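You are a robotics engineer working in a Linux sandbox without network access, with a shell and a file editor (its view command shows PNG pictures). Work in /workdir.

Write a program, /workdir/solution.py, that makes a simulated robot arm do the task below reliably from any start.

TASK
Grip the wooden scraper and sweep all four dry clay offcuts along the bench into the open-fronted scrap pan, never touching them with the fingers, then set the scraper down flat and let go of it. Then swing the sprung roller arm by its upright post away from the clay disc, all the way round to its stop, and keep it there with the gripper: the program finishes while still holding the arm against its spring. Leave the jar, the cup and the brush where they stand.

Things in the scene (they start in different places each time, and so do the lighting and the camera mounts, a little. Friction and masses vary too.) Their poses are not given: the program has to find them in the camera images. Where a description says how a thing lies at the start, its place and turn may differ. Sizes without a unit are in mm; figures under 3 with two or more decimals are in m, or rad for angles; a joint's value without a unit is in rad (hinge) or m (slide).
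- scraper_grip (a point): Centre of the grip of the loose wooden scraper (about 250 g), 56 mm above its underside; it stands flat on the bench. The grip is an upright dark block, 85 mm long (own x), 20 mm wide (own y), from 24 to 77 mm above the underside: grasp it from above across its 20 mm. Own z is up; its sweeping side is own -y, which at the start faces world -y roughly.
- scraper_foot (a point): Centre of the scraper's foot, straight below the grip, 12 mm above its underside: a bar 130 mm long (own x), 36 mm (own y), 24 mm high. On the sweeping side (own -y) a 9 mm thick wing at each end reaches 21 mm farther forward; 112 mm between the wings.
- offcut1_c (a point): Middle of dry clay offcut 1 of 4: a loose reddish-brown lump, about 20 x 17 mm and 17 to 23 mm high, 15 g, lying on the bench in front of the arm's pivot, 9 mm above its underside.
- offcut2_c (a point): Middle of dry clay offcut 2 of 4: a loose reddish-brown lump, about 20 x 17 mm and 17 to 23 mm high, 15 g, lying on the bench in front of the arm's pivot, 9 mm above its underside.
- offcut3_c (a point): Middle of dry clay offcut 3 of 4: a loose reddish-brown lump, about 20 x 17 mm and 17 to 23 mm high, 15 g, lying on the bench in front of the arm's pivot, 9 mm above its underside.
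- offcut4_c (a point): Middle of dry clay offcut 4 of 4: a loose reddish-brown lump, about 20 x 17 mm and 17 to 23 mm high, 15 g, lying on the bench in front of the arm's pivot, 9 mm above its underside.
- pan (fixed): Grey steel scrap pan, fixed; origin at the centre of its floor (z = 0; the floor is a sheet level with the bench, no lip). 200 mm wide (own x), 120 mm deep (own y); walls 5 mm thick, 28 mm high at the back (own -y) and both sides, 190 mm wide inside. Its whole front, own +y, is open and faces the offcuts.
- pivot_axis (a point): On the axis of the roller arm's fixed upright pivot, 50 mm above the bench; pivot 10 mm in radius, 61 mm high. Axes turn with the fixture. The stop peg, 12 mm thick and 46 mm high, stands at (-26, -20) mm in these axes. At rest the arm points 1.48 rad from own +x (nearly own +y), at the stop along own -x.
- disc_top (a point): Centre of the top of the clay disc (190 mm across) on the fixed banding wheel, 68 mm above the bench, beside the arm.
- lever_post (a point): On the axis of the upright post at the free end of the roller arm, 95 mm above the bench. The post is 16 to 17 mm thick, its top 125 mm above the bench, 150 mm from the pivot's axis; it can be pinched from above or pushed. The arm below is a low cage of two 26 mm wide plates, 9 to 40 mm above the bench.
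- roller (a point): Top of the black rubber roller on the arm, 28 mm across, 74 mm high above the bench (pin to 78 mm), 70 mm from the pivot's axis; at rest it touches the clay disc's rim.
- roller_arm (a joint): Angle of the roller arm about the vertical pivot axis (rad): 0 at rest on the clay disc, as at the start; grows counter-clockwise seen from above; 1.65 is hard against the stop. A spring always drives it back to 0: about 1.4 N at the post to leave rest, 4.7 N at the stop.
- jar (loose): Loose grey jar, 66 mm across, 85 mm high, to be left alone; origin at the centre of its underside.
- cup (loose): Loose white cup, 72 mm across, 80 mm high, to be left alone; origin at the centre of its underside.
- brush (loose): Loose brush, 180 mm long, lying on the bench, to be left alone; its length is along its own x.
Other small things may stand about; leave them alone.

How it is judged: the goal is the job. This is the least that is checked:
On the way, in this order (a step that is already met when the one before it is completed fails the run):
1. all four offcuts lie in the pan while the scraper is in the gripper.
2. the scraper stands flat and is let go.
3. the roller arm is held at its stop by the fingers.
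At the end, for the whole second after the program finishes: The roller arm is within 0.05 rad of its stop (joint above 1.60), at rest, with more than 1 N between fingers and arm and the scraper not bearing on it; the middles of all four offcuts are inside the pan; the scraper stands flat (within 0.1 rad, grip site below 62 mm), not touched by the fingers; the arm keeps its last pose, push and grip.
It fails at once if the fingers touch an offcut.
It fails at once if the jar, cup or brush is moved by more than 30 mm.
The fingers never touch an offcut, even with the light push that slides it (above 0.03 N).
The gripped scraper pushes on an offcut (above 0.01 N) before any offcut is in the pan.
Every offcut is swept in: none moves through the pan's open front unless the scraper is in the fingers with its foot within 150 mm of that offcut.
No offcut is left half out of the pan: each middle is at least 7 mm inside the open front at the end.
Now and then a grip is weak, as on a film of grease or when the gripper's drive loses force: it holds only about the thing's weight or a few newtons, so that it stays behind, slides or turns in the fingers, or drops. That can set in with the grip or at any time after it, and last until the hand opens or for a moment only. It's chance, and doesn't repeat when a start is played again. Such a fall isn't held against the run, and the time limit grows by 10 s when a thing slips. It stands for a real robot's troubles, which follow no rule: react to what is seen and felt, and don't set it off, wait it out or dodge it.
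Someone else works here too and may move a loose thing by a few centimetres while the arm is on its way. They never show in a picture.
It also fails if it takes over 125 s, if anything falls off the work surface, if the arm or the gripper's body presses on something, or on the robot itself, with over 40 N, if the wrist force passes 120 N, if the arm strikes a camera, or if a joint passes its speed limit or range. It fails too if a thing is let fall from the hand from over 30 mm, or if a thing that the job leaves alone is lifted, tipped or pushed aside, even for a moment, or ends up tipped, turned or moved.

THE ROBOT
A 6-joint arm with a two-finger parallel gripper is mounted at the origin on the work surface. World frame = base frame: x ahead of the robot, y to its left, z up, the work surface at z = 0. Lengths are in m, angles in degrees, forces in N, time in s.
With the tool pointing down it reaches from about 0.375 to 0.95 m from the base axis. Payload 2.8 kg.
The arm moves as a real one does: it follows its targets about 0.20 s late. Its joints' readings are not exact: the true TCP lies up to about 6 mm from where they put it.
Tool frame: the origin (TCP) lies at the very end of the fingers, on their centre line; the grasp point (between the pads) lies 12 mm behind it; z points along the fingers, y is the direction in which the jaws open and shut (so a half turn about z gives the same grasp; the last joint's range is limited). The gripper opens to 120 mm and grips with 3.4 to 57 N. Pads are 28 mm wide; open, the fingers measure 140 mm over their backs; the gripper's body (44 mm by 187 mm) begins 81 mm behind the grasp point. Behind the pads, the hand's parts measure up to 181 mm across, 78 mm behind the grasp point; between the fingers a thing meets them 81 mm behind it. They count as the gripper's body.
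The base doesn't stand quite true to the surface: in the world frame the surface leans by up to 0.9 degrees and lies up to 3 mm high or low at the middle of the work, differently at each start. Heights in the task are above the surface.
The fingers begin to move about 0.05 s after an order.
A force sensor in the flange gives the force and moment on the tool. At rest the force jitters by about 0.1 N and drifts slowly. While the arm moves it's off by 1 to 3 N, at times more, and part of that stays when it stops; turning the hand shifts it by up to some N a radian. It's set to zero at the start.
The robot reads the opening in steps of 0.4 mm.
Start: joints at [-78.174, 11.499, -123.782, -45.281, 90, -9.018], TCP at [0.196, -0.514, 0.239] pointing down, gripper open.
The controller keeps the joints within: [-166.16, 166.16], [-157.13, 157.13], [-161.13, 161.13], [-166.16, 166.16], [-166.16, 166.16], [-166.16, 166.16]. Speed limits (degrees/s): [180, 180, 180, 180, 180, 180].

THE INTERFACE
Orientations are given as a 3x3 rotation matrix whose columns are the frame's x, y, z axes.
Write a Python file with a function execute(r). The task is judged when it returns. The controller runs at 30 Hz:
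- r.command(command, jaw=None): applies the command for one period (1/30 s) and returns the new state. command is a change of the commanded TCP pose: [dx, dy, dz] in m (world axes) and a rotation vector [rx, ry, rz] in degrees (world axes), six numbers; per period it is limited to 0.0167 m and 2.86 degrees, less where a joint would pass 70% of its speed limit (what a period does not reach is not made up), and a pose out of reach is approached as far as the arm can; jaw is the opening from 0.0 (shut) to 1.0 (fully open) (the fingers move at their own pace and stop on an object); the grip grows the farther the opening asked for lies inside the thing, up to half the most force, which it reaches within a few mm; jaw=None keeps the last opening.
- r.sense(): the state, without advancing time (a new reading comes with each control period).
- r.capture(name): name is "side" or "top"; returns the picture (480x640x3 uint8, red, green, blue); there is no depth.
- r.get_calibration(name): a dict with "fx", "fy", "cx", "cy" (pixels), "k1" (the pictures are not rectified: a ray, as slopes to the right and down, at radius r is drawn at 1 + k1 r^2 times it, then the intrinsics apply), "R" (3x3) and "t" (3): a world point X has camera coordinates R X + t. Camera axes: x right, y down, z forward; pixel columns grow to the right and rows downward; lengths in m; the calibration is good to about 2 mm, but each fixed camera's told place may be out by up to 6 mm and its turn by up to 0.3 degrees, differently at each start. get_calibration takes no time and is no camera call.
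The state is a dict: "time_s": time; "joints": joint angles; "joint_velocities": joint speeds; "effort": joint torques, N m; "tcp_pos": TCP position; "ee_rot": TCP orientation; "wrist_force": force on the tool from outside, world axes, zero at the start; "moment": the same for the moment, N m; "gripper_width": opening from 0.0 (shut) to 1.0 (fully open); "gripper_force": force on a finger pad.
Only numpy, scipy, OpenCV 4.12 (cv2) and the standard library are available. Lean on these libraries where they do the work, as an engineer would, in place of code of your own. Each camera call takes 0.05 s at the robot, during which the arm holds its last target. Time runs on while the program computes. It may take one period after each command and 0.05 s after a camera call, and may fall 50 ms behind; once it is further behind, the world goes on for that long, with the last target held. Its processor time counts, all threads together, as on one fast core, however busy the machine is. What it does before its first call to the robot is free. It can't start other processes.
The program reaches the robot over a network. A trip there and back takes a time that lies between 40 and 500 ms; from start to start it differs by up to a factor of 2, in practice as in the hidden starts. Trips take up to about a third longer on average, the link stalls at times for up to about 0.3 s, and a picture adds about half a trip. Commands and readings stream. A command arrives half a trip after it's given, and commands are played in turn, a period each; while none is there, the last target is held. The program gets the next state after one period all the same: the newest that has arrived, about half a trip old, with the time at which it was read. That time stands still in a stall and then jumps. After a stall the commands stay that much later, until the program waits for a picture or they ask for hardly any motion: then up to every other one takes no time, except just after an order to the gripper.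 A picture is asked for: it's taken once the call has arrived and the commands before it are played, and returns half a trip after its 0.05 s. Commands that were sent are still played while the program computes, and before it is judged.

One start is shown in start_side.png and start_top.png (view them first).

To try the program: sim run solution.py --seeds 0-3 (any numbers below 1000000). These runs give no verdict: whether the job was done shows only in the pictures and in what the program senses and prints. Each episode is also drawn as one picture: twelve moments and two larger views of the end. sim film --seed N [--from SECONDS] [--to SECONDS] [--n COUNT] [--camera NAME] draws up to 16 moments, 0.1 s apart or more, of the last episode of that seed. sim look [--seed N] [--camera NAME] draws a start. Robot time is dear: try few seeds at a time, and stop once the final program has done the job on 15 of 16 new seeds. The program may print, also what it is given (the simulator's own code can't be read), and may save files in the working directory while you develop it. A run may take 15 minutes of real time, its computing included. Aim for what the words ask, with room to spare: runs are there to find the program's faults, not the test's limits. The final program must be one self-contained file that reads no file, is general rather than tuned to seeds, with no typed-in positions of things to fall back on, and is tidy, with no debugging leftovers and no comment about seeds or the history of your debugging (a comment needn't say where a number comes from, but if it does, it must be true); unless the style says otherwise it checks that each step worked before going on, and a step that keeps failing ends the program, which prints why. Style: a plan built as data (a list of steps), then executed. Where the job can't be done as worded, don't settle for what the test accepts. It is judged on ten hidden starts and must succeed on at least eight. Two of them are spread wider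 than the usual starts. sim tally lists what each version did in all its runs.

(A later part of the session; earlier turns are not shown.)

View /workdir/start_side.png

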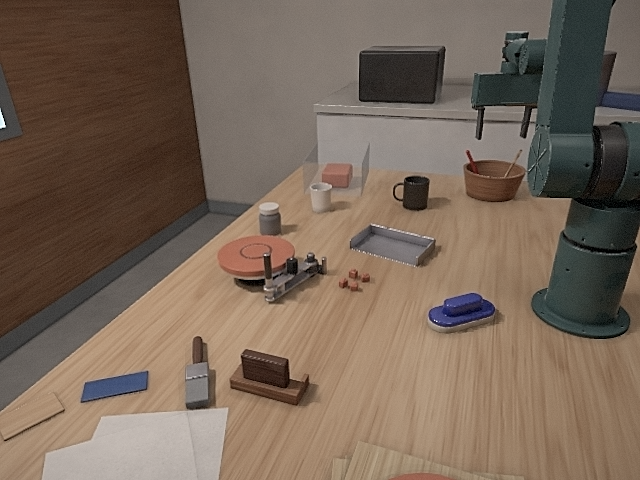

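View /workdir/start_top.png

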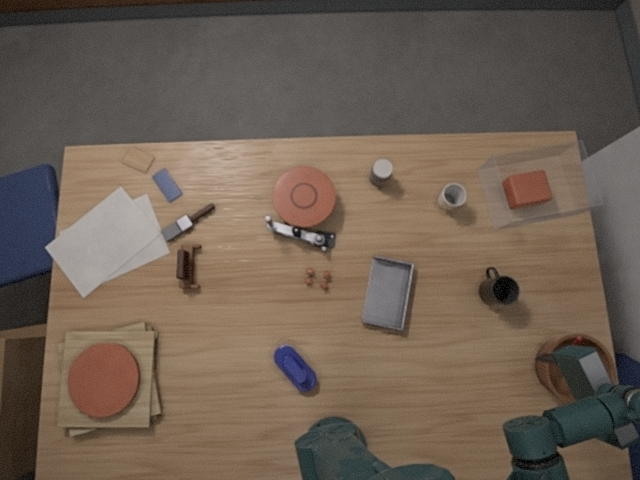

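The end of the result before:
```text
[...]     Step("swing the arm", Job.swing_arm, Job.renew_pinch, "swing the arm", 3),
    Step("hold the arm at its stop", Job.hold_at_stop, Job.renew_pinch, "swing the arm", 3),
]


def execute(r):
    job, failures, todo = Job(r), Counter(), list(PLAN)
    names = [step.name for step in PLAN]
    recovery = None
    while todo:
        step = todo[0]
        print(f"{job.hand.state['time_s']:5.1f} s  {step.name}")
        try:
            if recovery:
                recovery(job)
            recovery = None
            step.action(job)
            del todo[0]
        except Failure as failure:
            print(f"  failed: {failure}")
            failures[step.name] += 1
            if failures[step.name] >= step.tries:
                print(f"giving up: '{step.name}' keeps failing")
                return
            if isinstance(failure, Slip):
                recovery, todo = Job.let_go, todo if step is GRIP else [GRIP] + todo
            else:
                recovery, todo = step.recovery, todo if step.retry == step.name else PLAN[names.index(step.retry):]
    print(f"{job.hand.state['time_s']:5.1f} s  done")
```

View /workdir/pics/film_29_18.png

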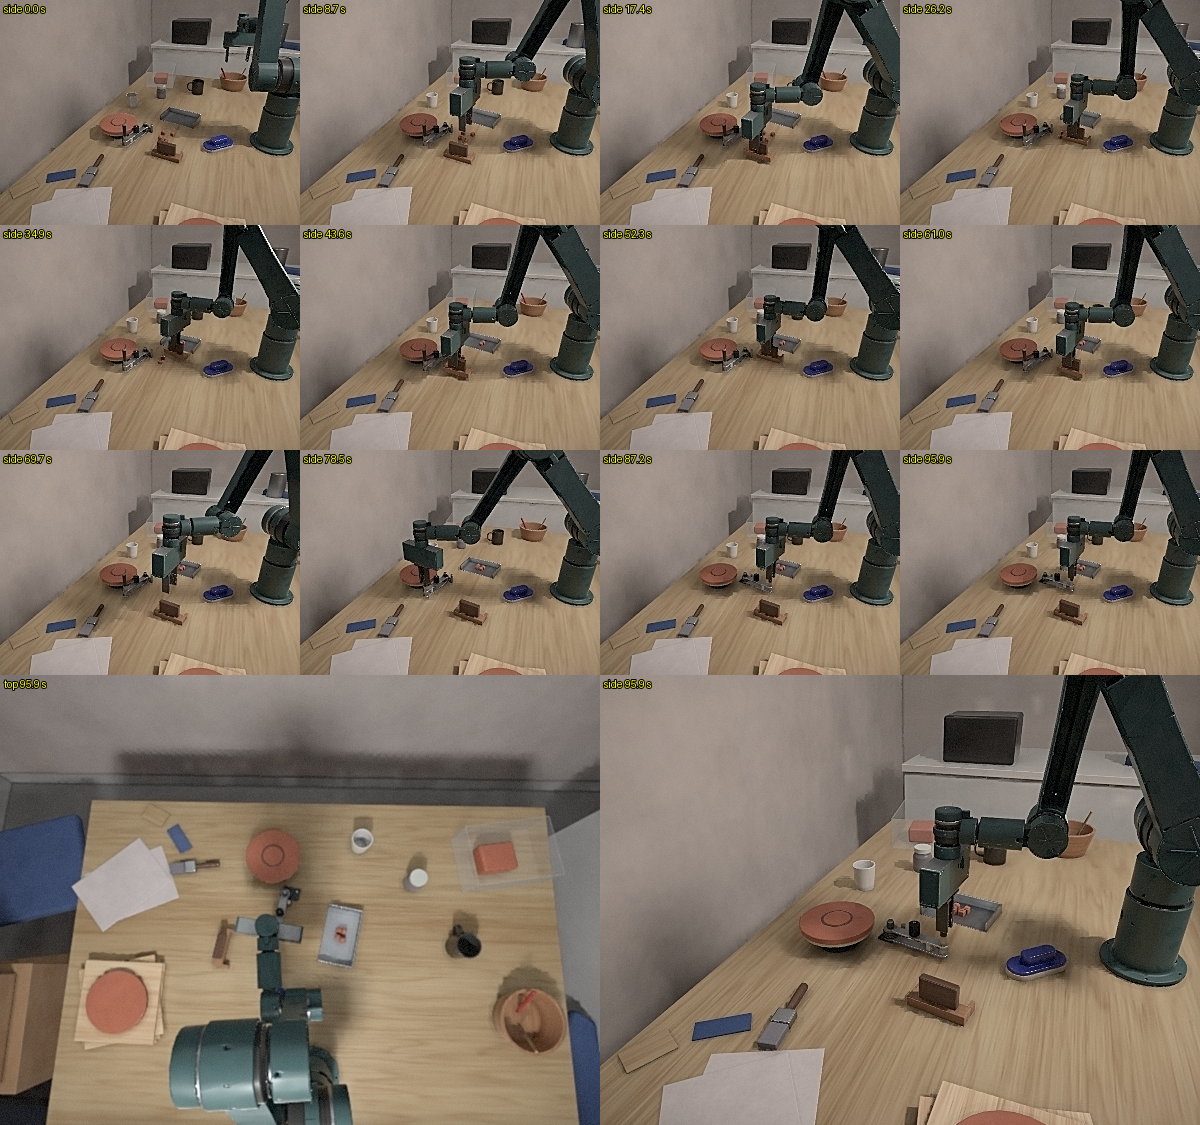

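```bash
cd /workdir; PYTHONPATH=dev python3 - <<'E'
from ed import *
import ed
rep('''    seen = ~hidden(place(pose, points), camera.eye, [(solids, pose), *blockers])
''','''    pixels = camera.project(place(pose, points))
    seen = ((pixels > 0) & (pixels < PICTURE_SIZE)).all(1)
    seen &= ~hidden(place(pose, points), camera.eye, [(solids, pose), *blockers])
''')
rep('''    tangent = camera.project(place(pose, points + 0.001 * along)) - camera.project(place(pose, points))
''','''    tangent = camera.project(place(pose, points + 0.001 * along)) - pixels[seen]
''')
rep("CELL = 0.004\n","PICTURE_SIZE = (640, 480)\nCELL = 0.004      # of the maps of the bench\n")
rep('''            misses += [camera.project(self.to_bench(point) * [1, 1, 0]) - pixel for point, camera, pixel in self.footings]
''','''            for point, camera, pixel in self.footings:
                misses.append(camera.project(self.to_bench(point) * [1, 1, 0]) - pixel)
''')
rep('''    def grips(self, width):
        return abs(self.opening - width) < 0.004 and self.state["gripper_force"] > 12
''','''    def grips(self, width):
        return abs(self.opening - width) < 0.004 and self.state["gripper_force"] > 12

    def describe_grip(self):
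        return f"the grip is {self.opening * 1e3:.0f} mm wide at {self.state['gripper_force']:.0f} N"
''')
between('            raise Slip(f"the grip is','\n\n    def see_grip',"            raise Slip(self.hand.describe_grip())")
between('            raise Failure(f"the pinch is','\n\n    def angle',"            raise Failure(self.hand.describe_grip())")
rep('''        hand.go([at_height(hand.target, HOVER_HEIGHT)], FREE_SPEED)
        self.see_standing_scraper(*self.look("side"))
''','''        hand.go([at_height(hand.target, HOVER_HEIGHT)], FREE_SPEED)
        self.find_scraper_again()
''')
rep('''        """Take the arm back to rest and rise from the post."""
        hand = self.hand
        if hand.target[3] < POST_TOP and self.angle(hand.target) > 2 * PINCH_ANGLE:
''','''        """Take the arm back to rest if the post is in the fingers, and rise."""
        hand = self.hand
        if abs(hand.opening - POST_WIDTH) < 0.008 and self.angle(hand.target) > 2 * PINCH_ANGLE:
''')
rep('Job.approach_scraper, Job.let_go, "grip the scraper", 2)','Job.approach_scraper, Job.let_go, "go to the scraper", 3)')
rep('"swing the arm", 3),\n    Step("hold','"swing the arm", 4),\n    Step("hold');rep('"swing the arm", 3),\n]','"swing the arm", 4),\n]')
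rep('''    def refresh_offcuts(self''','''    def note_offcuts(self, outside):
        """Remember these offcuts; any others are taken to lie in the pan until they show elsewhere."""
        outside = outside[:OFFCUT_COUNT]
        self.offcuts = np.vstack([outside, np.tile(self.pan[:2], (OFFCUT_COUNT - len(outside), 1))])

    def refresh_offcuts(self''')
rep('''        if len(offcuts) < OFFCUT_COUNT:
            raise Failure(f"only {len(offcuts)} offcuts show")
        self.offcuts = offcuts[:OFFCUT_COUNT]''','''        if len(offcuts) < OFFCUT_COUNT - 1:      # one may lie close behind the scraper
            raise Failure(f"only {len(offcuts)} offcuts show")
        self.note_offcuts(offcuts)''')
rep('''        left = seen[~inside][:OFFCUT_COUNT]
        self.offcuts = np.vstack([left, np.tile(self.pan[:2], (OFFCUT_COUNT - len(left), 1))])
        if len(left) or inside''','''        self.note_offcuts(seen[~inside])
        if not inside.all() or inside''')
rep("        self.grasp_opening = RELEASE_OPENING\n","")
rep("def lower_onto_grip(self, grasp):","def lower_onto_grip(self, grasp, opening):")
rep("hand.tick(opening=self.grasp_opening)","hand.tick(opening=opening)")
rep("grasp, self.grasp_opening = plan","grasp, opening = plan");rep("self.lower_onto_grip(grasp)","self.lower_onto_grip(grasp, opening)")
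save()
E
cat > dev/t7.py <<'E'
import sys,glob,pickle;sys.path.insert(0,'/workdir')
from common import load
from solution import *
from t2 import Fake
for i in range(16):
    J=Job(Fake(load(i)));J.survey();s=J.first_views[1];out=[]
    for c in ((.45,.2),(.5,.05),(.45,-.15),(.62,.25),(.62,.42),(.38,.45)):
        m=within(c,.12)&~within(J.scraper[:2],.13)&WORKSPACE
        if m.any():out.append(find_scraper([s],m).strength)
    print(i,round(J.scraper_strength,2),np.round(out,2))
for fn in sorted(glob.glob('data/r*.pkl')):
    d=pickle.load(open(fn,'rb'));P=d['pics']
    f=Fake({'cal':d['cal'],'s':d['log'][0][2],'top':[P[0][2]],'side':[P[1][2]]});J=Job(f);J.survey();out=[]
    for i,(n,k,p) in enumerate(P[2:-2]):
        if n!='side':continue
        f.d.update(s=d['log'][k-1][2],top=[P[i+1][2]],side=[p]);V=J.look('top','side')
        if i==1:J.sight_hand(*V)
        if J.hand.opening>.03 and abs(J.hand.pose[2])<1:out.append(find_scraper(V[1:],within(J.hand.pose[:2],.14),[J.hand.shape]).strength)
    print(fn,round(J.scraper_strength,2),np.round(out,2))
E
OMP_NUM_THREADS=1 OPENBLAS_NUM_THREADS=1 python3 dev/t7.py
```

```text
0 0.62 [0.23 0.33 0.33 0.37 0.34 0.15]
1 0.5 [0.44 0.29 0.19 0.39 0.35 0.27]
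2 0.56 [0.27 0.33 0.3  0.43 0.25 0.27]
3 0.57 [0.4  0.48 0.33 0.45 0.33 0.19]
4 0.6 [0.35 0.36 0.28 0.43 0.38 0.19]
5 0.51 [0.24 0.32 0.23 0.33 0.26 0.21]
6 0.55 [0.17 0.36 0.3  0.26 0.27 0.23]
7 0.56 [0.35 0.36 0.24 0.4  0.29 0.2 ]
8 0.49 [0.45 0.45 0.24 0.34 0.29 0.13]
9 0.48 [0.16 0.33 0.33 0.23 0.32 0.2 ]
10 0.46 [0.24 0.4  0.28 0.18 0.2  0.13]
11 0.47 [0.25 0.28 0.29 0.28 0.27 0.25]
12 0.61 [0.33 0.33 0.33 0.42 0.31 0.17]
13 0.58 [0.26 0.33 0.32 0.28 0.28 0.17]
14 0.55 [0.49 0.33 0.31 0.41 0.36 0.22]
15 0.57 [0.37 0.37 0.25 0.47 0.36 0.17]
data/r556475.pkl 0.55 [0.55 0.52 0.58 0.57]
data/r556629.pkl 0.54 [0.55 0.53 0.57]
data/r556832.pkl 0.55 [0.55 0.53]
data/r561012.pkl 0.47 [0.47 0.47 0.49]
data/r566391.pkl 0.5 [0.5  0.49 0.59]
data/r566847.pkl 0.5 [0.51 0.49 0.59]
data/r591097.pkl 0.62 [0.6  0.6  0.55]
data/r591665.pkl 0.64 [0.63 0.64 0.65 0.65 0.64]
data/r592147.pkl 0.64 [0.63 0.64 0.64]
data/r593457.pkl 0.52 [0.5  0.5  0.53]
data/r598382.pkl 0.57 [0.57 0.57 0.57 0.55]
data/r600462.pkl 0.52 [0.49 0.48 0.5 ]
```

```bash
cd /workdir; PYTHONPATH=dev python3 - <<'E'
from ed import *
rep('''def find_scraper(views''','''def scraper_colours(view, pose, blockers):
    """How far, from 0 to 1, the picture shows a dark grip and a reddish foot at that pose."""
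    grip = grid(span(0.034, 0.008), [0.0], np.linspace(0.04, 0.07, 4))
    foot = grid(span(0.058, 0.008), [0.008, 0.015], [0.006, 0.016])
    share = 1.0
    for points, cue, lo, hi in ((grip, view.dark, 0.15, 0.4), (foot, view.red, 0.02, 0.06)):
        points = place(pose, points)
        points = points[~hidden(points, view.camera.eye, blockers)]
        share *= ramp(sample(cue, view.camera.project(points)), lo, hi).mean() if len(points) else 0
    return share


def find_scraper(views''')
rep('''    """The scraper standing on the bench: a dark block on a reddish foot."""''','''    """The scraper standing on the bench, a dark block on a reddish foot. The last view is the side one."""''')
between("    best = max((fit(views, SCRAPER","def in_pan",'''    fits = [fit(views, SCRAPER, pose, x=0.012, y=0.016, yaw=0.18, blockers=blockers) for _, pose in candidates]
    fits = [result for result in fits if scraper_colours(views[-1], result.pose, blockers) > 0.7]
    if not fits:
        raise Failure("the scraper is not to be seen standing on the bench")
    best = max(fits, key=lambda result: result.strength)
    return fit(views, SCRAPER, best.pose, x=0.004, y=0.004, yaw=0.05, blockers=blockers)


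''')
save()
E
python3 - <<'E'
s=open('/workdir/dev/t7.py').read()
s=s.replace("from solution import *","exec(open('/workdir/solution.py').read().replace('blockers) > 0.7]','blockers) > -1]'))\ndef fs(v,m,b=()):\n    r=find_scraper(v,m,b);return '%.2f/%.2f'%(r.strength,scraper_colours(v[-1],r.pose,b))")
s=s.replace("find_scraper([s],m).strength","fs([s],m)").replace("find_scraper(V[1:],within(J.hand.pose[:2],.14),[J.hand.shape]).strength","fs(V[1:],within(J.hand.pose[:2],.14),[J.hand.shape])").replace("np.round(out,2)","*out").replace("round(J.scraper_strength,2)","'%.2f/%.2f |'%(J.scraper_strength,scraper_colours(J.first_views[1],J.scraper,()))")
open('/workdir/dev/t7.py','w').write(s)
E
OMP_NUM_THREADS=1 OPENBLAS_NUM_THREADS=1 python3 dev/t7.py
```

```text
0 0.62/0.93 | 0.23/0.07 0.33/0.08 0.33/0.15 0.37/0.07 0.34/0.02 0.15/0.00
1 0.50/1.00 | 0.44/0.00 0.29/0.00 0.19/0.00 0.39/0.12 0.35/0.11 0.27/0.01
2 0.56/0.91 | 0.27/0.01 0.33/0.02 0.30/0.16 0.43/0.06 0.25/0.25 0.27/0.01
3 0.57/1.00 | 0.40/0.18 0.48/0.00 0.33/0.04 0.45/0.09 0.33/0.03 0.19/0.00
4 0.60/1.00 | 0.35/0.27 0.36/0.18 0.28/0.00 0.43/0.06 0.38/0.00 0.19/0.00
5 0.51/0.89 | 0.24/0.05 0.32/0.25 0.23/0.07 0.33/0.09 0.26/0.00 0.21/0.00
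6 0.55/1.00 | 0.17/0.04 0.36/0.06 0.30/0.19 0.26/0.00 0.27/0.01 0.23/0.00
7 0.56/1.00 | 0.35/0.08 0.36/0.05 0.24/0.00 0.40/0.03 0.29/0.00 0.20/0.00
8 0.49/1.00 | 0.45/0.00 0.45/0.01 0.24/0.00 0.34/0.04 0.29/0.00 0.13/0.00
9 0.48/1.00 | 0.16/0.00 0.33/0.04 0.33/0.04 0.23/0.17 0.32/0.00 0.20/0.00
10 0.46/1.00 | 0.24/0.00 0.40/0.00 0.28/0.09 0.18/0.01 0.20/0.00 0.13/0.00
11 0.47/0.96 | 0.25/0.04 0.28/0.10 0.29/0.18 0.28/0.01 0.27/0.00 0.25/0.00
12 0.61/1.00 | 0.33/0.02 0.33/0.02 0.33/0.10 0.42/0.07 0.31/0.00 0.17/0.10
13 0.58/0.96 | 0.26/0.00 0.33/0.02 0.32/0.11 0.28/0.02 0.28/0.02 0.17/0.00
14 0.55/1.00 | 0.49/0.27 0.33/0.01 0.31/0.00 0.41/0.03 0.36/0.06 0.22/0.01
15 0.57/0.96 | 0.37/0.04 0.37/0.04 0.25/0.00 0.47/0.07 0.36/0.06 0.17/0.21
data/r556475.pkl 0.55/1.00 | 0.55/1.00 0.52/1.00 0.58/1.00 0.57/1.00
data/r556629.pkl 0.54/1.00 | 0.55/1.00 0.53/1.00 0.57/1.00
data/r556832.pkl 0.55/1.00 | 0.55/1.00 0.53/1.00
data/r561012.pkl 0.47/0.95 | 0.47/0.77 0.47/0.89 0.49/1.00
data/r566391.pkl 0.50/1.00 | 0.50/1.00 0.49/1.00 0.59/0.88
data/r566847.pkl 0.50/1.00 | 0.51/1.00 0.49/1.00 0.59/0.87
data/r591097.pkl 0.62/0.92 | 0.60/0.82 0.60/0.94 0.55/1.00
data/r591665.pkl 0.64/1.00 | 0.63/1.00 0.64/1.00 0.65/1.00 0.65/1.00 0.64/1.00
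data/r592147.pkl 0.64/1.00 | 0.63/1.00 0.64/1.00 0.64/1.00
data/r593457.pkl 0.52/1.00 | 0.50/0.99 0.50/0.99 0.53/0.89
data/r598382.pkl 0.57/1.00 | 0.57/0.98 0.57/0.98 0.57/0.99 0.55/0.97
data/r600462.pkl 0.52/1.00 | 0.49/0.97 0.48/0.96 0.50/0.98
```

```bash
cd /workdir; PYTHONPATH=dev python3 - <<'E'
from ed import *
import ed
rep("blockers) > 0.7]","blockers) > 0.5]")
rep('''        found = find_scraper([top, side], WORKSPACE)
        if found.strength < 0.33:
            raise Failure("the scraper is not to be seen standing on the bench")
        self.scraper = found.pose
''','''        self.scraper = find_scraper([top, side], WORKSPACE).pose
''')
rep("0.72 * self.scraper_strength","0.65 * self.scraper_strength")
ed.s=ed.s.replace("0.65 * self.scraper_strength","self.least_strength")
rep("self.scraper_strength = 0.0     # how well the scraper's shape fits the side picture","self.least_strength = 0.0       # a weaker fit in the side picture is not the scraper")
rep("self.scraper_strength = fits[1].strength","self.least_strength = 0.65 * fits[1].strength")
save()
E
sed -i 's/scraper_strength/least_strength/' dev/wrap.py; awk 'length>120{print FNR}' solution.py; OMP_NUM_THREADS=1 python3 dev/t2.py | wc -l; sim run solution.py --seeds 100-103
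```

```text
16
seed 100: ran (67.13 s, 1.47 s of it while the program computed)
  peaks (forces smoothed over 0.04 s; joint_speed as a share of its limit): {'wrist_N': 19.26, 'joint_speed': 0.25}
  printed:
      0.0 s  survey the bench
      0.9 s  go to the scraper
      7.7 s  grip the scraper
     14.5 s  line up behind the offcuts
     24.2 s  sweep
     31.8 s  withdraw
     37.9 s  check the pan
      4 offcuts in the pan, 0 outside
     38.3 s  set the scraper down
     43.6 s  pinch the post
     51.4 s  swing the arm
     58.4 s  hold the arm at its stop
      the arm is at 1.656 rad, pressing its stop with 10.6 N
     65.6 s  done
seed 101: ran (79.49 s, 1.4 s of it while the program computed)
  peaks (forces smoothed over 0.04 s; joint_speed as a share of its limit): {'wrist_N': 19.66, 'joint_speed': 0.29}
  printed:
      0.0 s  survey the bench
      1.1 s  go to the scraper
      8.8 s  grip the scraper
     16.1 s  line up behind the offcuts
      failed: the scraper has slid 2 mm, sunk 15 mm and tilted -0.02 rad in the fingers
     17.5 s  grip the scraper
     28.7 s  line up behind the offcuts
     40.1 s  sweep
     47.4 s  withdraw
     53.6 s  check the pan
      4 offcuts in the pan, 0 outside
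     54.1 s  set the scraper down
     59.8 s  pinch the post
     67.3 s  swing the arm
     73.0 s  hold the arm at its stop
      the arm is at 1.635 rad, pressing its stop with 11.9 N
     77.9 s  done
seed 102: ran (67.5 s, 1.41 s of it while the program computed)
  peaks (forces smoothed over 0.04 s; joint_speed as a share of its limit): {'wrist_N': 18.78, 'joint_speed': 0.23}; upsets: ['scraper was moved 26 mm at 5.1 s']
  printed:
      0.0 s  survey the bench
      1.0 s  go to the scraper
      8.0 s  grip the scraper
     15.7 s  line up behind the offcuts
     24.4 s  sweep
     31.9 s  withdraw
     38.1 s  check the pan
      4 offcuts in the pan, 0 outside
     38.6 s  set the scraper down
     44.3 s  pinch the post
     52.2 s  swing the arm
     59.1 s  hold the arm at its stop
      the arm is at 1.652 rad, pressing its stop with 10.1 N
     65.9 s  done
seed 103: ran (68.84 s, 1.51 s of it while the program computed)
  peaks (forces smoothed over 0.04 s; joint_speed as a share of its limit): {'wrist_N': 25.49, 'joint_speed': 0.35}; upsets: ['scraper was moved 18 mm at 5.2 s']
  printed:
      0.0 s  survey the bench
      1.1 s  go to the scraper
      8.2 s  grip the scraper
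     15.8 s  line up behind the offcuts
     26.5 s  sweep
     34.2 s  withdraw
     40.7 s  check the pan
      4 offcuts in the pan, 0 outside
     41.2 s  set the scraper down
     47.4 s  pinch the post
     55.4 s  swing the arm
     60.9 s  hold the arm at its stop
      the arm is at 1.648 rad, pressing its stop with 14.7 N
     67.3 s  done
seed 100 drawn, picture: /workdir/pics/film_33_100.png
seed 101 drawn, picture: /workdir/pics/film_33_101.png
seed 102 drawn, picture: /workdir/pics/film_33_102.png
seed 103 drawn, picture: /workdir/pics/film_33_103.png
4 run
```

```bash
cd /workdir; md5sum solution.py; cat > dev/ends.py <<'E'
import sys,cv2,numpy as np,glob
rows=[]
for s in sys.argv[1:]:
    f=sorted(glob.glob('pics/film_*_%s.png'%s),key=lambda x:int(x.split('_')[1]))[-1];im=cv2.imread(f)
    st=cv2.resize(im[60:225,60:290],(418,300),interpolation=cv2.INTER_CUBIC)
    a=np.hstack([st,cv2.resize(im[800:1040,130:470],(425,300),interpolation=cv2.INTER_CUBIC),cv2.resize(im[795:1125,720:1180],(418,300))]);cv2.putText(a,s,(5,25),0,.9,(0,255,255),2);rows.append(a)
cv2.imwrite('pics/z.png',np.vstack(rows))
E
python3 dev/ends.py 100 101 102 103; sim film --seed 101 --from 14 --to 30 --n 16
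```

View /workdir/pics/z.png

```text
7188e3ee8b90fd5609c7888c5b4f90e0  solution.py
picture: /workdir/pics/part_0_101.png
```

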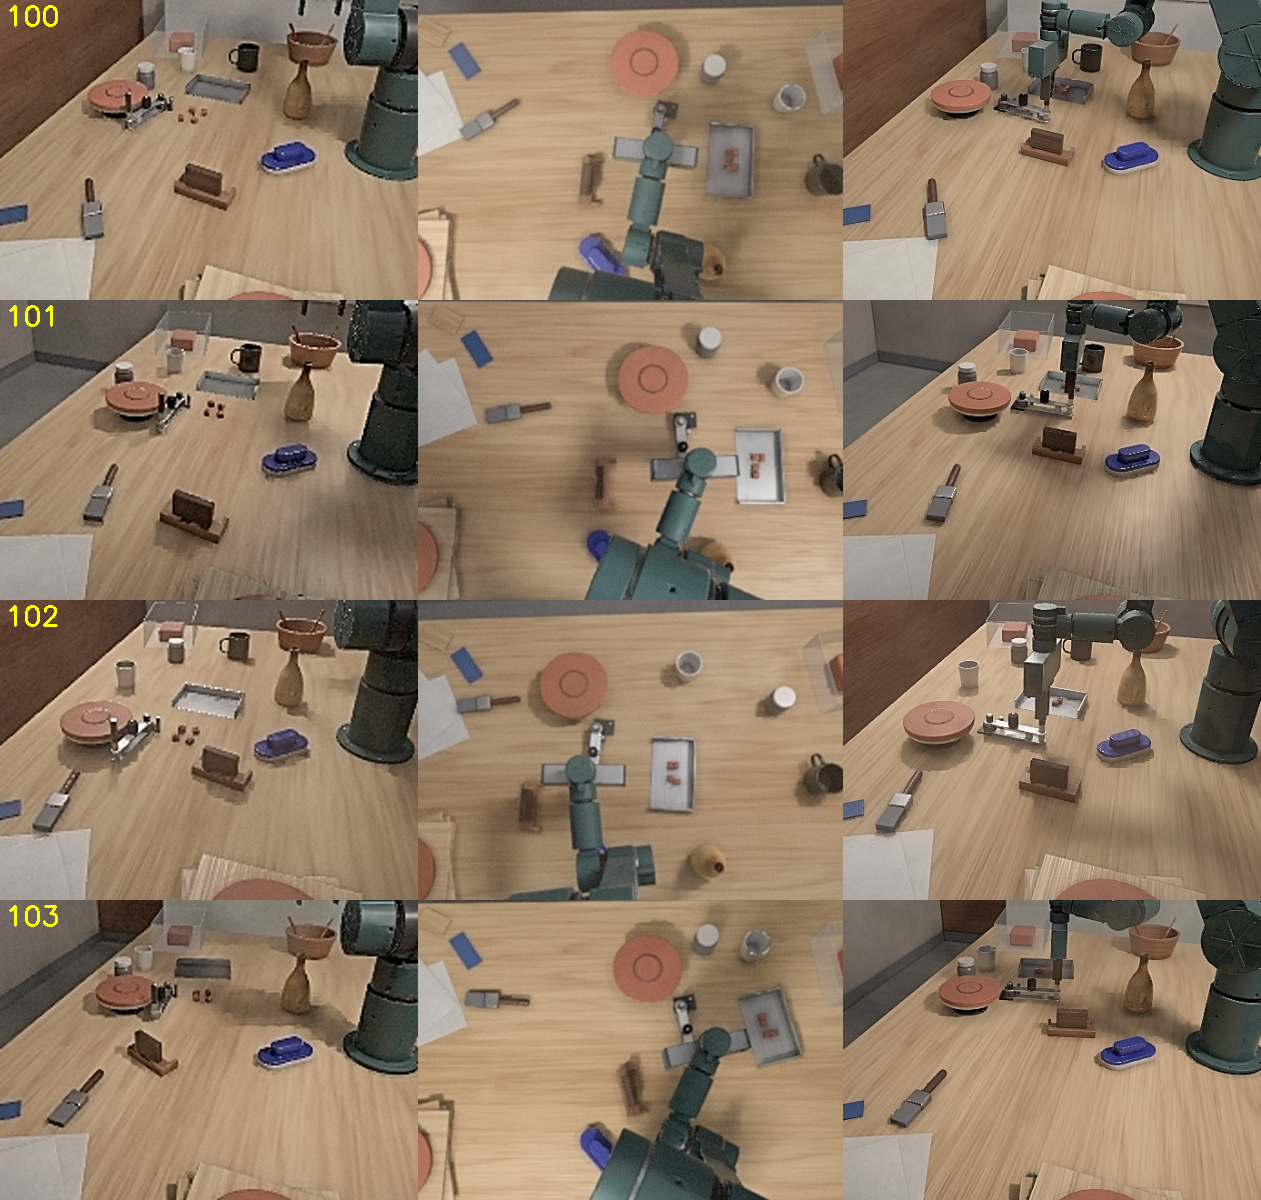

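```bash
cd /workdir; sim run solution.py --seeds 104-109 | grep -v "drawn\| s  [a-ce-z]\|printed"; python3 dev/ends.py 104 105 106 107 108 109
```

View /workdir/pics/z.png

```text
seed 104: ran (76.14 s, 1.75 s of it while the program computed)
  peaks (forces smoothed over 0.04 s; joint_speed as a share of its limit): {'wrist_N': 19.4, 'joint_speed': 0.2}
      4 offcuts in the pan, 0 outside
      the arm is at 1.672 rad, pressing its stop with 12.1 N
     74.4 s  done
seed 105: ran (68.07 s, 2.14 s of it while the program computed)
  peaks (forces smoothed over 0.04 s; joint_speed as a share of its limit): {'wrist_N': 16.82, 'joint_speed': 0.24}; upsets: ['scraper was moved 29 mm at 6.9 s']
      4 offcuts in the pan, 0 outside
      the arm is at 1.656 rad, pressing its stop with 10.5 N
     66.5 s  done
seed 106: ran (76.28 s, 1.72 s of it while the program computed)
  peaks (forces smoothed over 0.04 s; joint_speed as a share of its limit): {'wrist_N': 20.6, 'joint_speed': 0.25}
      4 offcuts in the pan, 0 outside
      the arm is at 1.669 rad, pressing its stop with 9.1 N
     74.6 s  done
seed 107: ran (68.09 s, 1.92 s of it while the program computed)
  peaks (forces smoothed over 0.04 s; joint_speed as a share of its limit): {'wrist_N': 20.08, 'joint_speed': 0.26}
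      4 offcuts in the pan, 0 outside
      the arm is at 1.641 rad, pressing its stop with 13.5 N
     66.5 s  done
seed 108: ran (73.06 s, 1.12 s of it while the program computed)
  peaks (forces smoothed over 0.04 s; joint_speed as a share of its limit): {'wrist_N': 21.69, 'joint_speed': 0.29}; upsets: ['scraper was moved 27 mm at 5.3 s']
      4 offcuts in the pan, 0 outside
      the arm is at 1.639 rad, pressing its stop with 11.6 N
     71.4 s  done
seed 109: ran (68.64 s, 1.6 s of it while the program computed)
  peaks (forces smoothed over 0.04 s; joint_speed as a share of its limit): {'wrist_N': 23.51, 'joint_speed': 0.25}
      4 offcuts in the pan, 0 outside
      the arm is at 1.662 rad, pressing its stop with 12.9 N
     66.8 s  done
6 run
```

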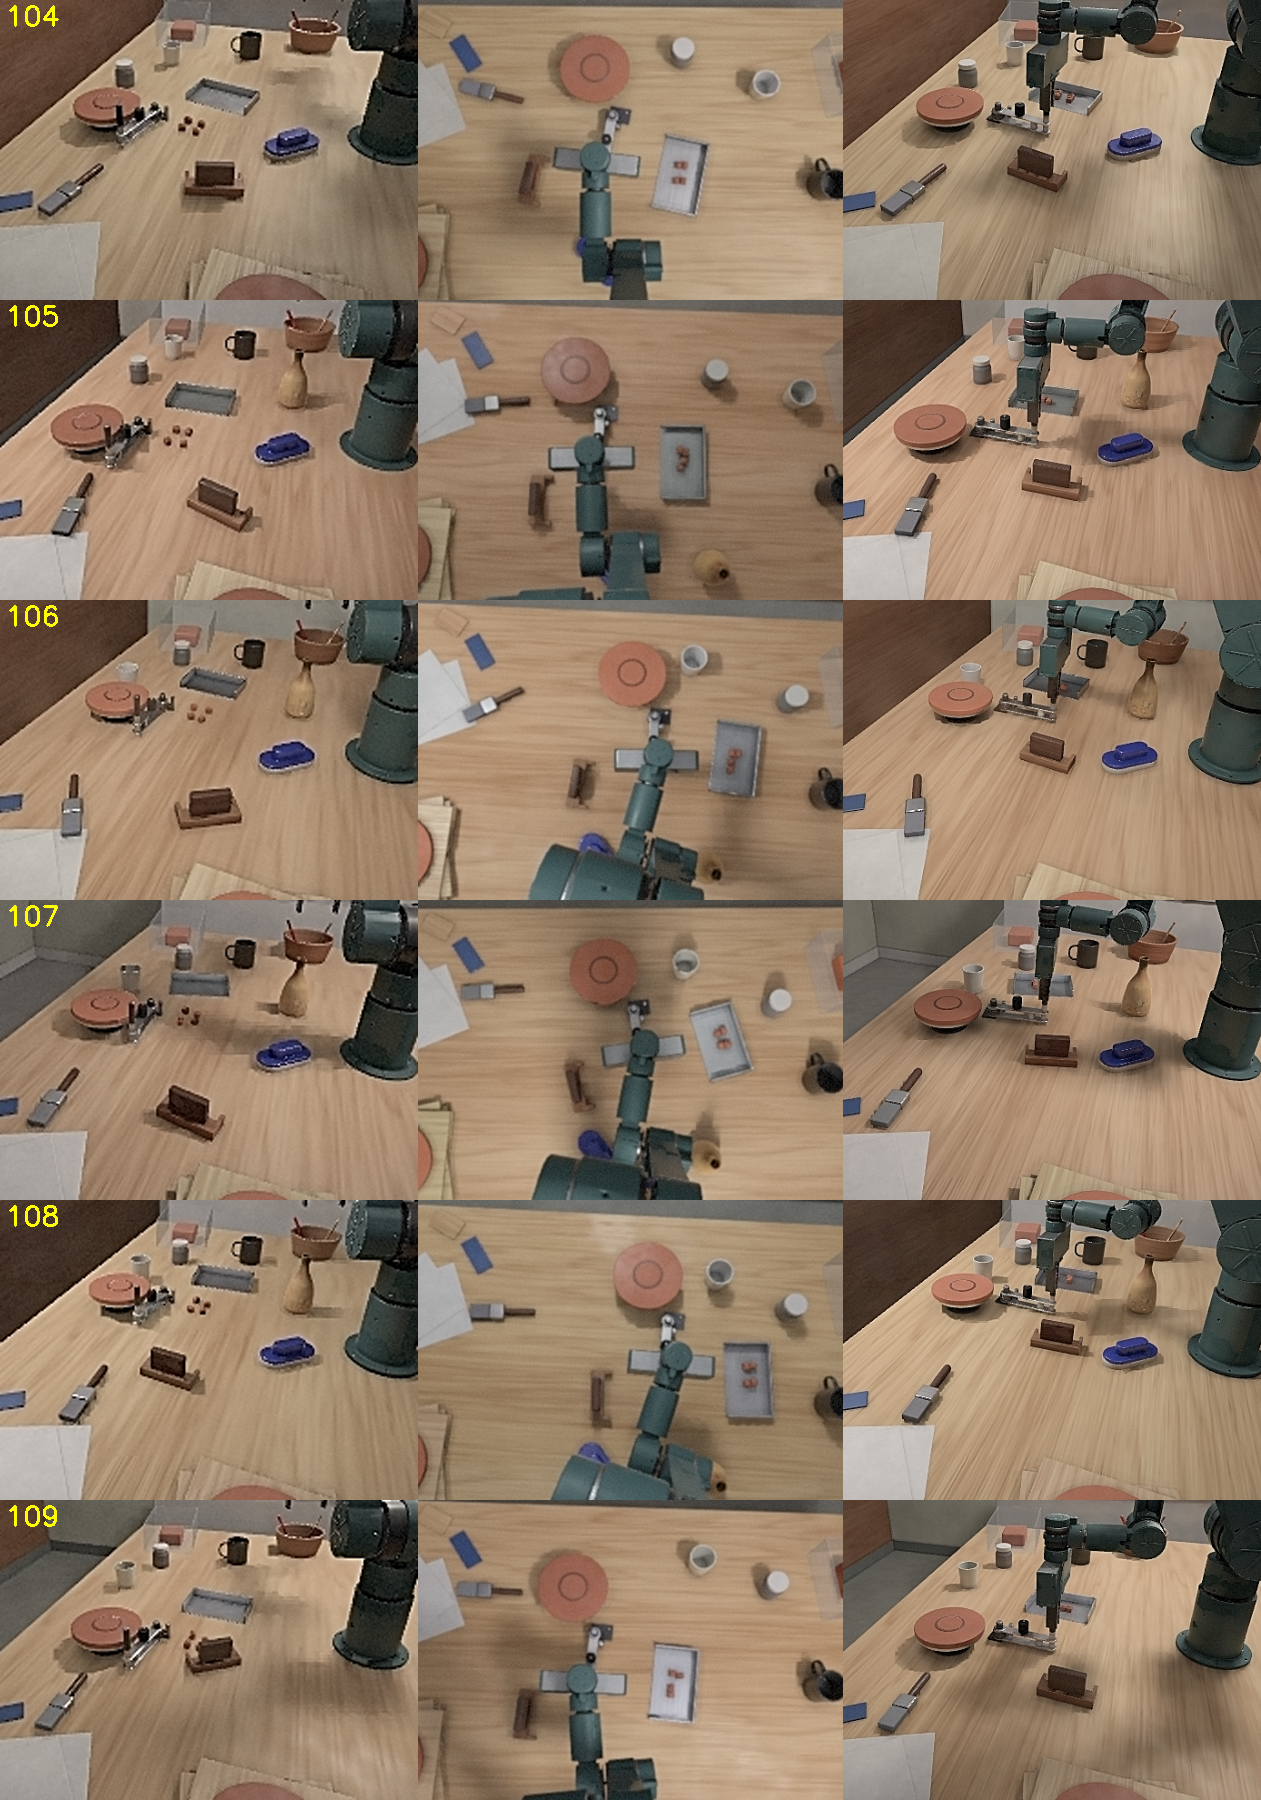

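```bash
cd /workdir; sim run solution.py --seeds 110-115 | grep -v "drawn\| s  [a-ce-z]\|printed"; python3 dev/ends.py 110 111 112 113 114 115; md5sum solution.py; sim tally
```

View /workdir/pics/z.png

```text
seed 110: ran (65.51 s, 2.46 s of it while the program computed)
  peaks (forces smoothed over 0.04 s; joint_speed as a share of its limit): {'wrist_N': 16.73, 'joint_speed': 0.24}
      4 offcuts in the pan, 0 outside
      the arm is at 1.643 rad, pressing its stop with 10.8 N
     64.0 s  done
seed 111: ran (73.68 s, 2.87 s of it while the program computed)
  peaks (forces smoothed over 0.04 s; joint_speed as a share of its limit): {'wrist_N': 21.83, 'joint_speed': 0.24}
      4 offcuts in the pan, 0 outside
      the arm is at 1.633 rad, pressing its stop with 12.8 N
     72.0 s  done
seed 112: ran (78.18 s, 2.97 s of it while the program computed)
  peaks (forces smoothed over 0.04 s; joint_speed as a share of its limit): {'wrist_N': 17.19, 'joint_speed': 0.23}
      failed: the scraper has slid 4 mm, sunk 7 mm and tilted -0.01 rad in the fingers
      4 offcuts in the pan, 0 outside
      the arm is at 1.660 rad, pressing its stop with 11.7 N
     76.6 s  done
seed 113: ran (67.19 s, 2.88 s of it while the program computed)
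  peaks (forces smoothed over 0.04 s; joint_speed as a share of its limit): {'wrist_N': 16.95, 'joint_speed': 0.24}
      4 offcuts in the pan, 0 outside
      the arm is at 1.661 rad, pressing its stop with 10.7 N
     65.6 s  done
seed 114: ran (69.16 s, 1.27 s of it while the program computed)
  peaks (forces smoothed over 0.04 s; joint_speed as a share of its limit): {'wrist_N': 21.12, 'joint_speed': 0.29}
      4 offcuts in the pan, 0 outside
      the arm is at 1.646 rad, pressing its stop with 14.6 N
     67.5 s  done
seed 115: ran (70.36 s, 1.39 s of it while the program computed)
  peaks (forces smoothed over 0.04 s; joint_speed as a share of its limit): {'wrist_N': 19.65, 'joint_speed': 0.25}
      4 offcuts in the pan, 0 outside
      the arm is at 1.662 rad, pressing its stop with 12.6 N
     68.7 s  done
6 run
7188e3ee8b90fd5609c7888c5b4f90e0  solution.py
version 1, dev/grab.py: 16 runs, on seeds 0-15; peak wrist force 1 N, highest fall 0 mm, largest shift of a thing to be left alone 0 mm
version 2, dev/exp1.py: 1 runs, on seeds 0; peak wrist force 9 N, highest fall 0 mm, largest shift of a thing to be left alone 0 mm
version 3, dev/dbg.py: 2 runs, on seeds 0-1; peak wrist force 60 N, highest fall 0 mm, largest shift of a thing to be left alone 0 mm
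version 4, dev/dbg.py: 3 runs, on seeds 1,10,14; peak wrist force 42 N, highest fall 0 mm, largest shift of a thing to be left alone 202 mm
version 5, dev/dbg.py: 4 runs, on seeds 14-17; peak wrist force 35 N, highest fall 0 mm, largest shift of a thing to be left alone 0 mm
version 6, dev/dbg_h1.py: 1 runs, on seeds 14; peak wrist force 17 N, highest fall 3 mm, largest shift of a thing to be left alone 0 mm
version 7, dev/dbg_h2.py: 1 runs, on seeds 16; peak wrist force 21 N, highest fall 5 mm, largest shift of a thing to be left alone 0 mm
version 8, dev/dbg_h3.py: 1 runs, on seeds 18; peak wrist force 20 N, highest fall 0 mm, largest shift of a thing to be left alone 0 mm
version 9, solution.py as it stands: 16 runs, on seeds 100-115; peak wrist force 26 N, highest fall 0 mm, largest shift of a thing to be left alone 0 mm
```

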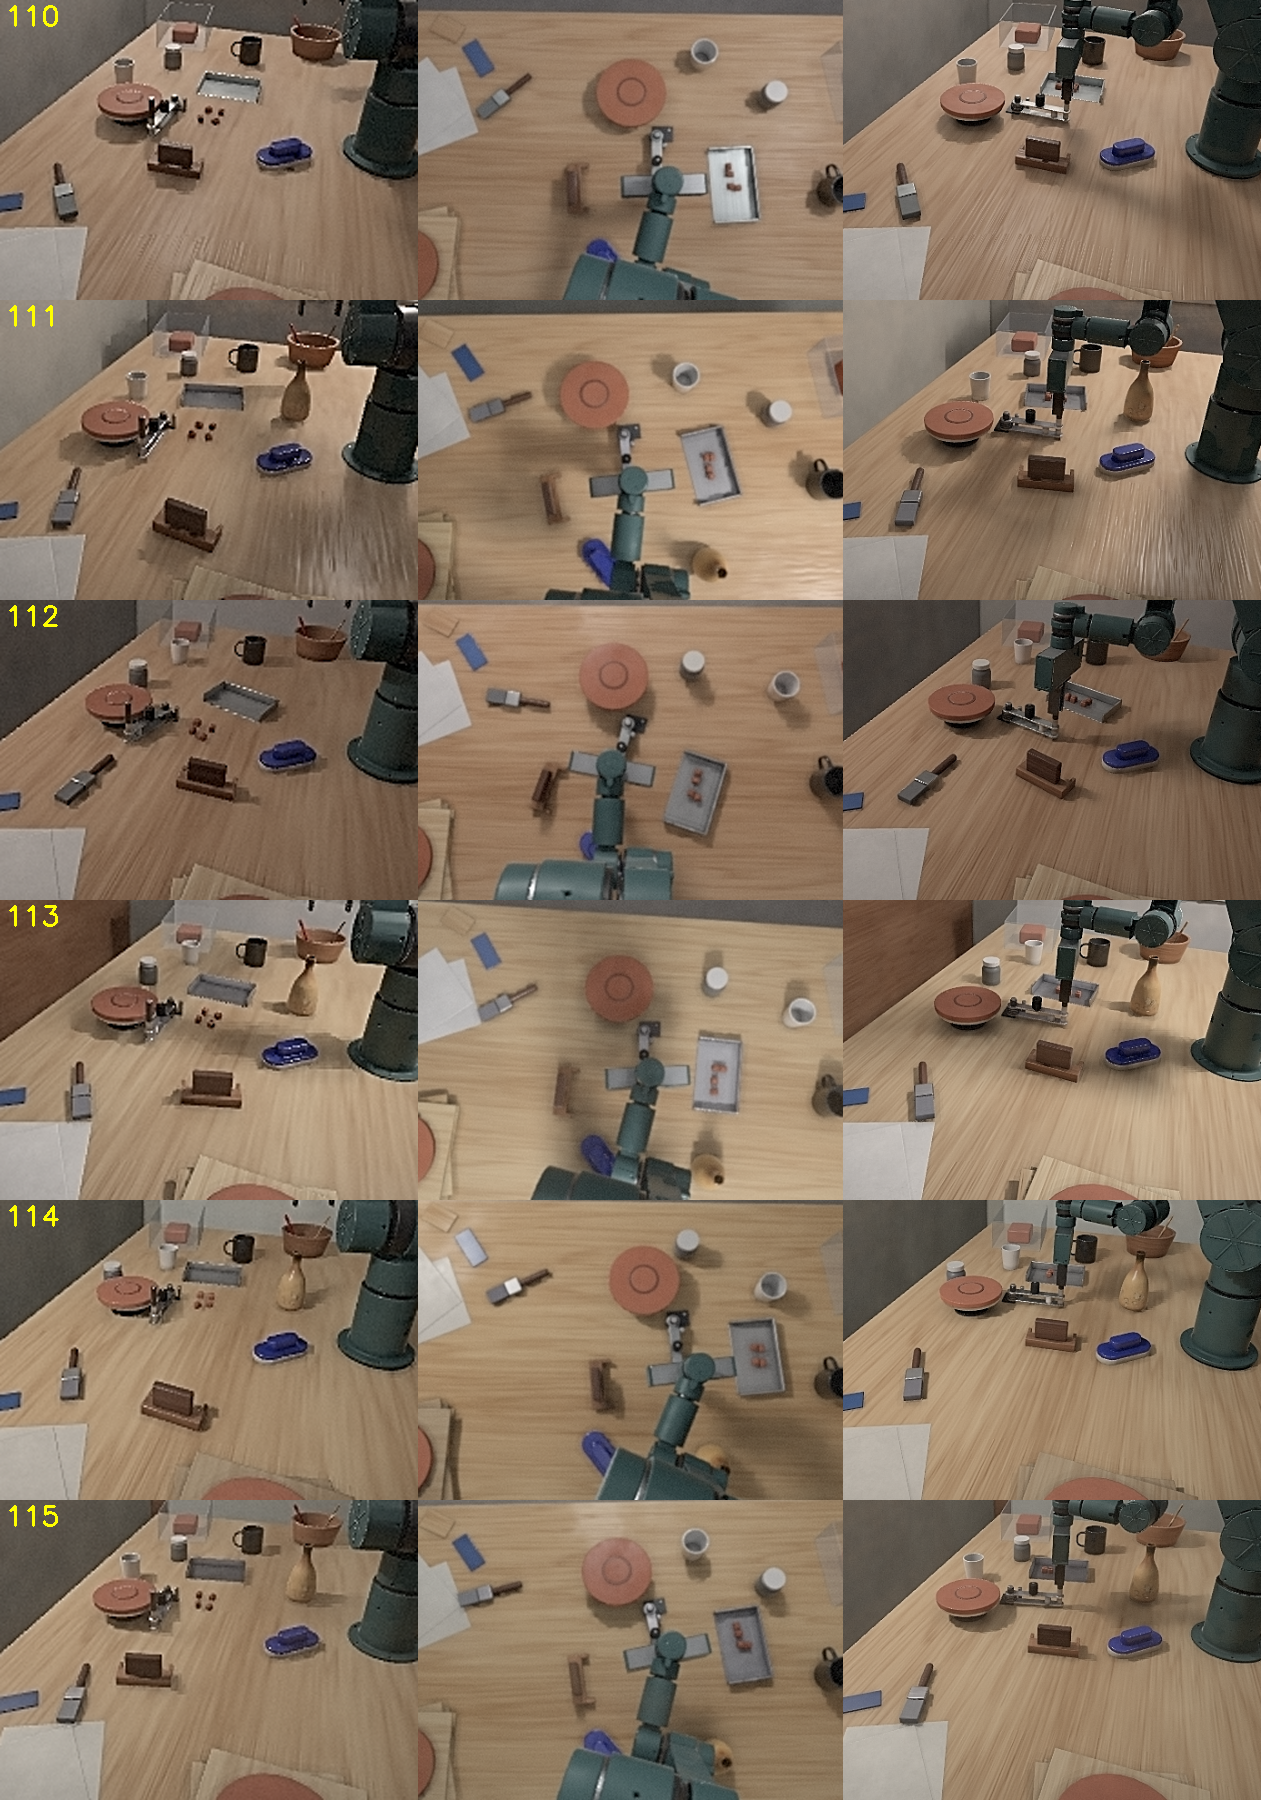

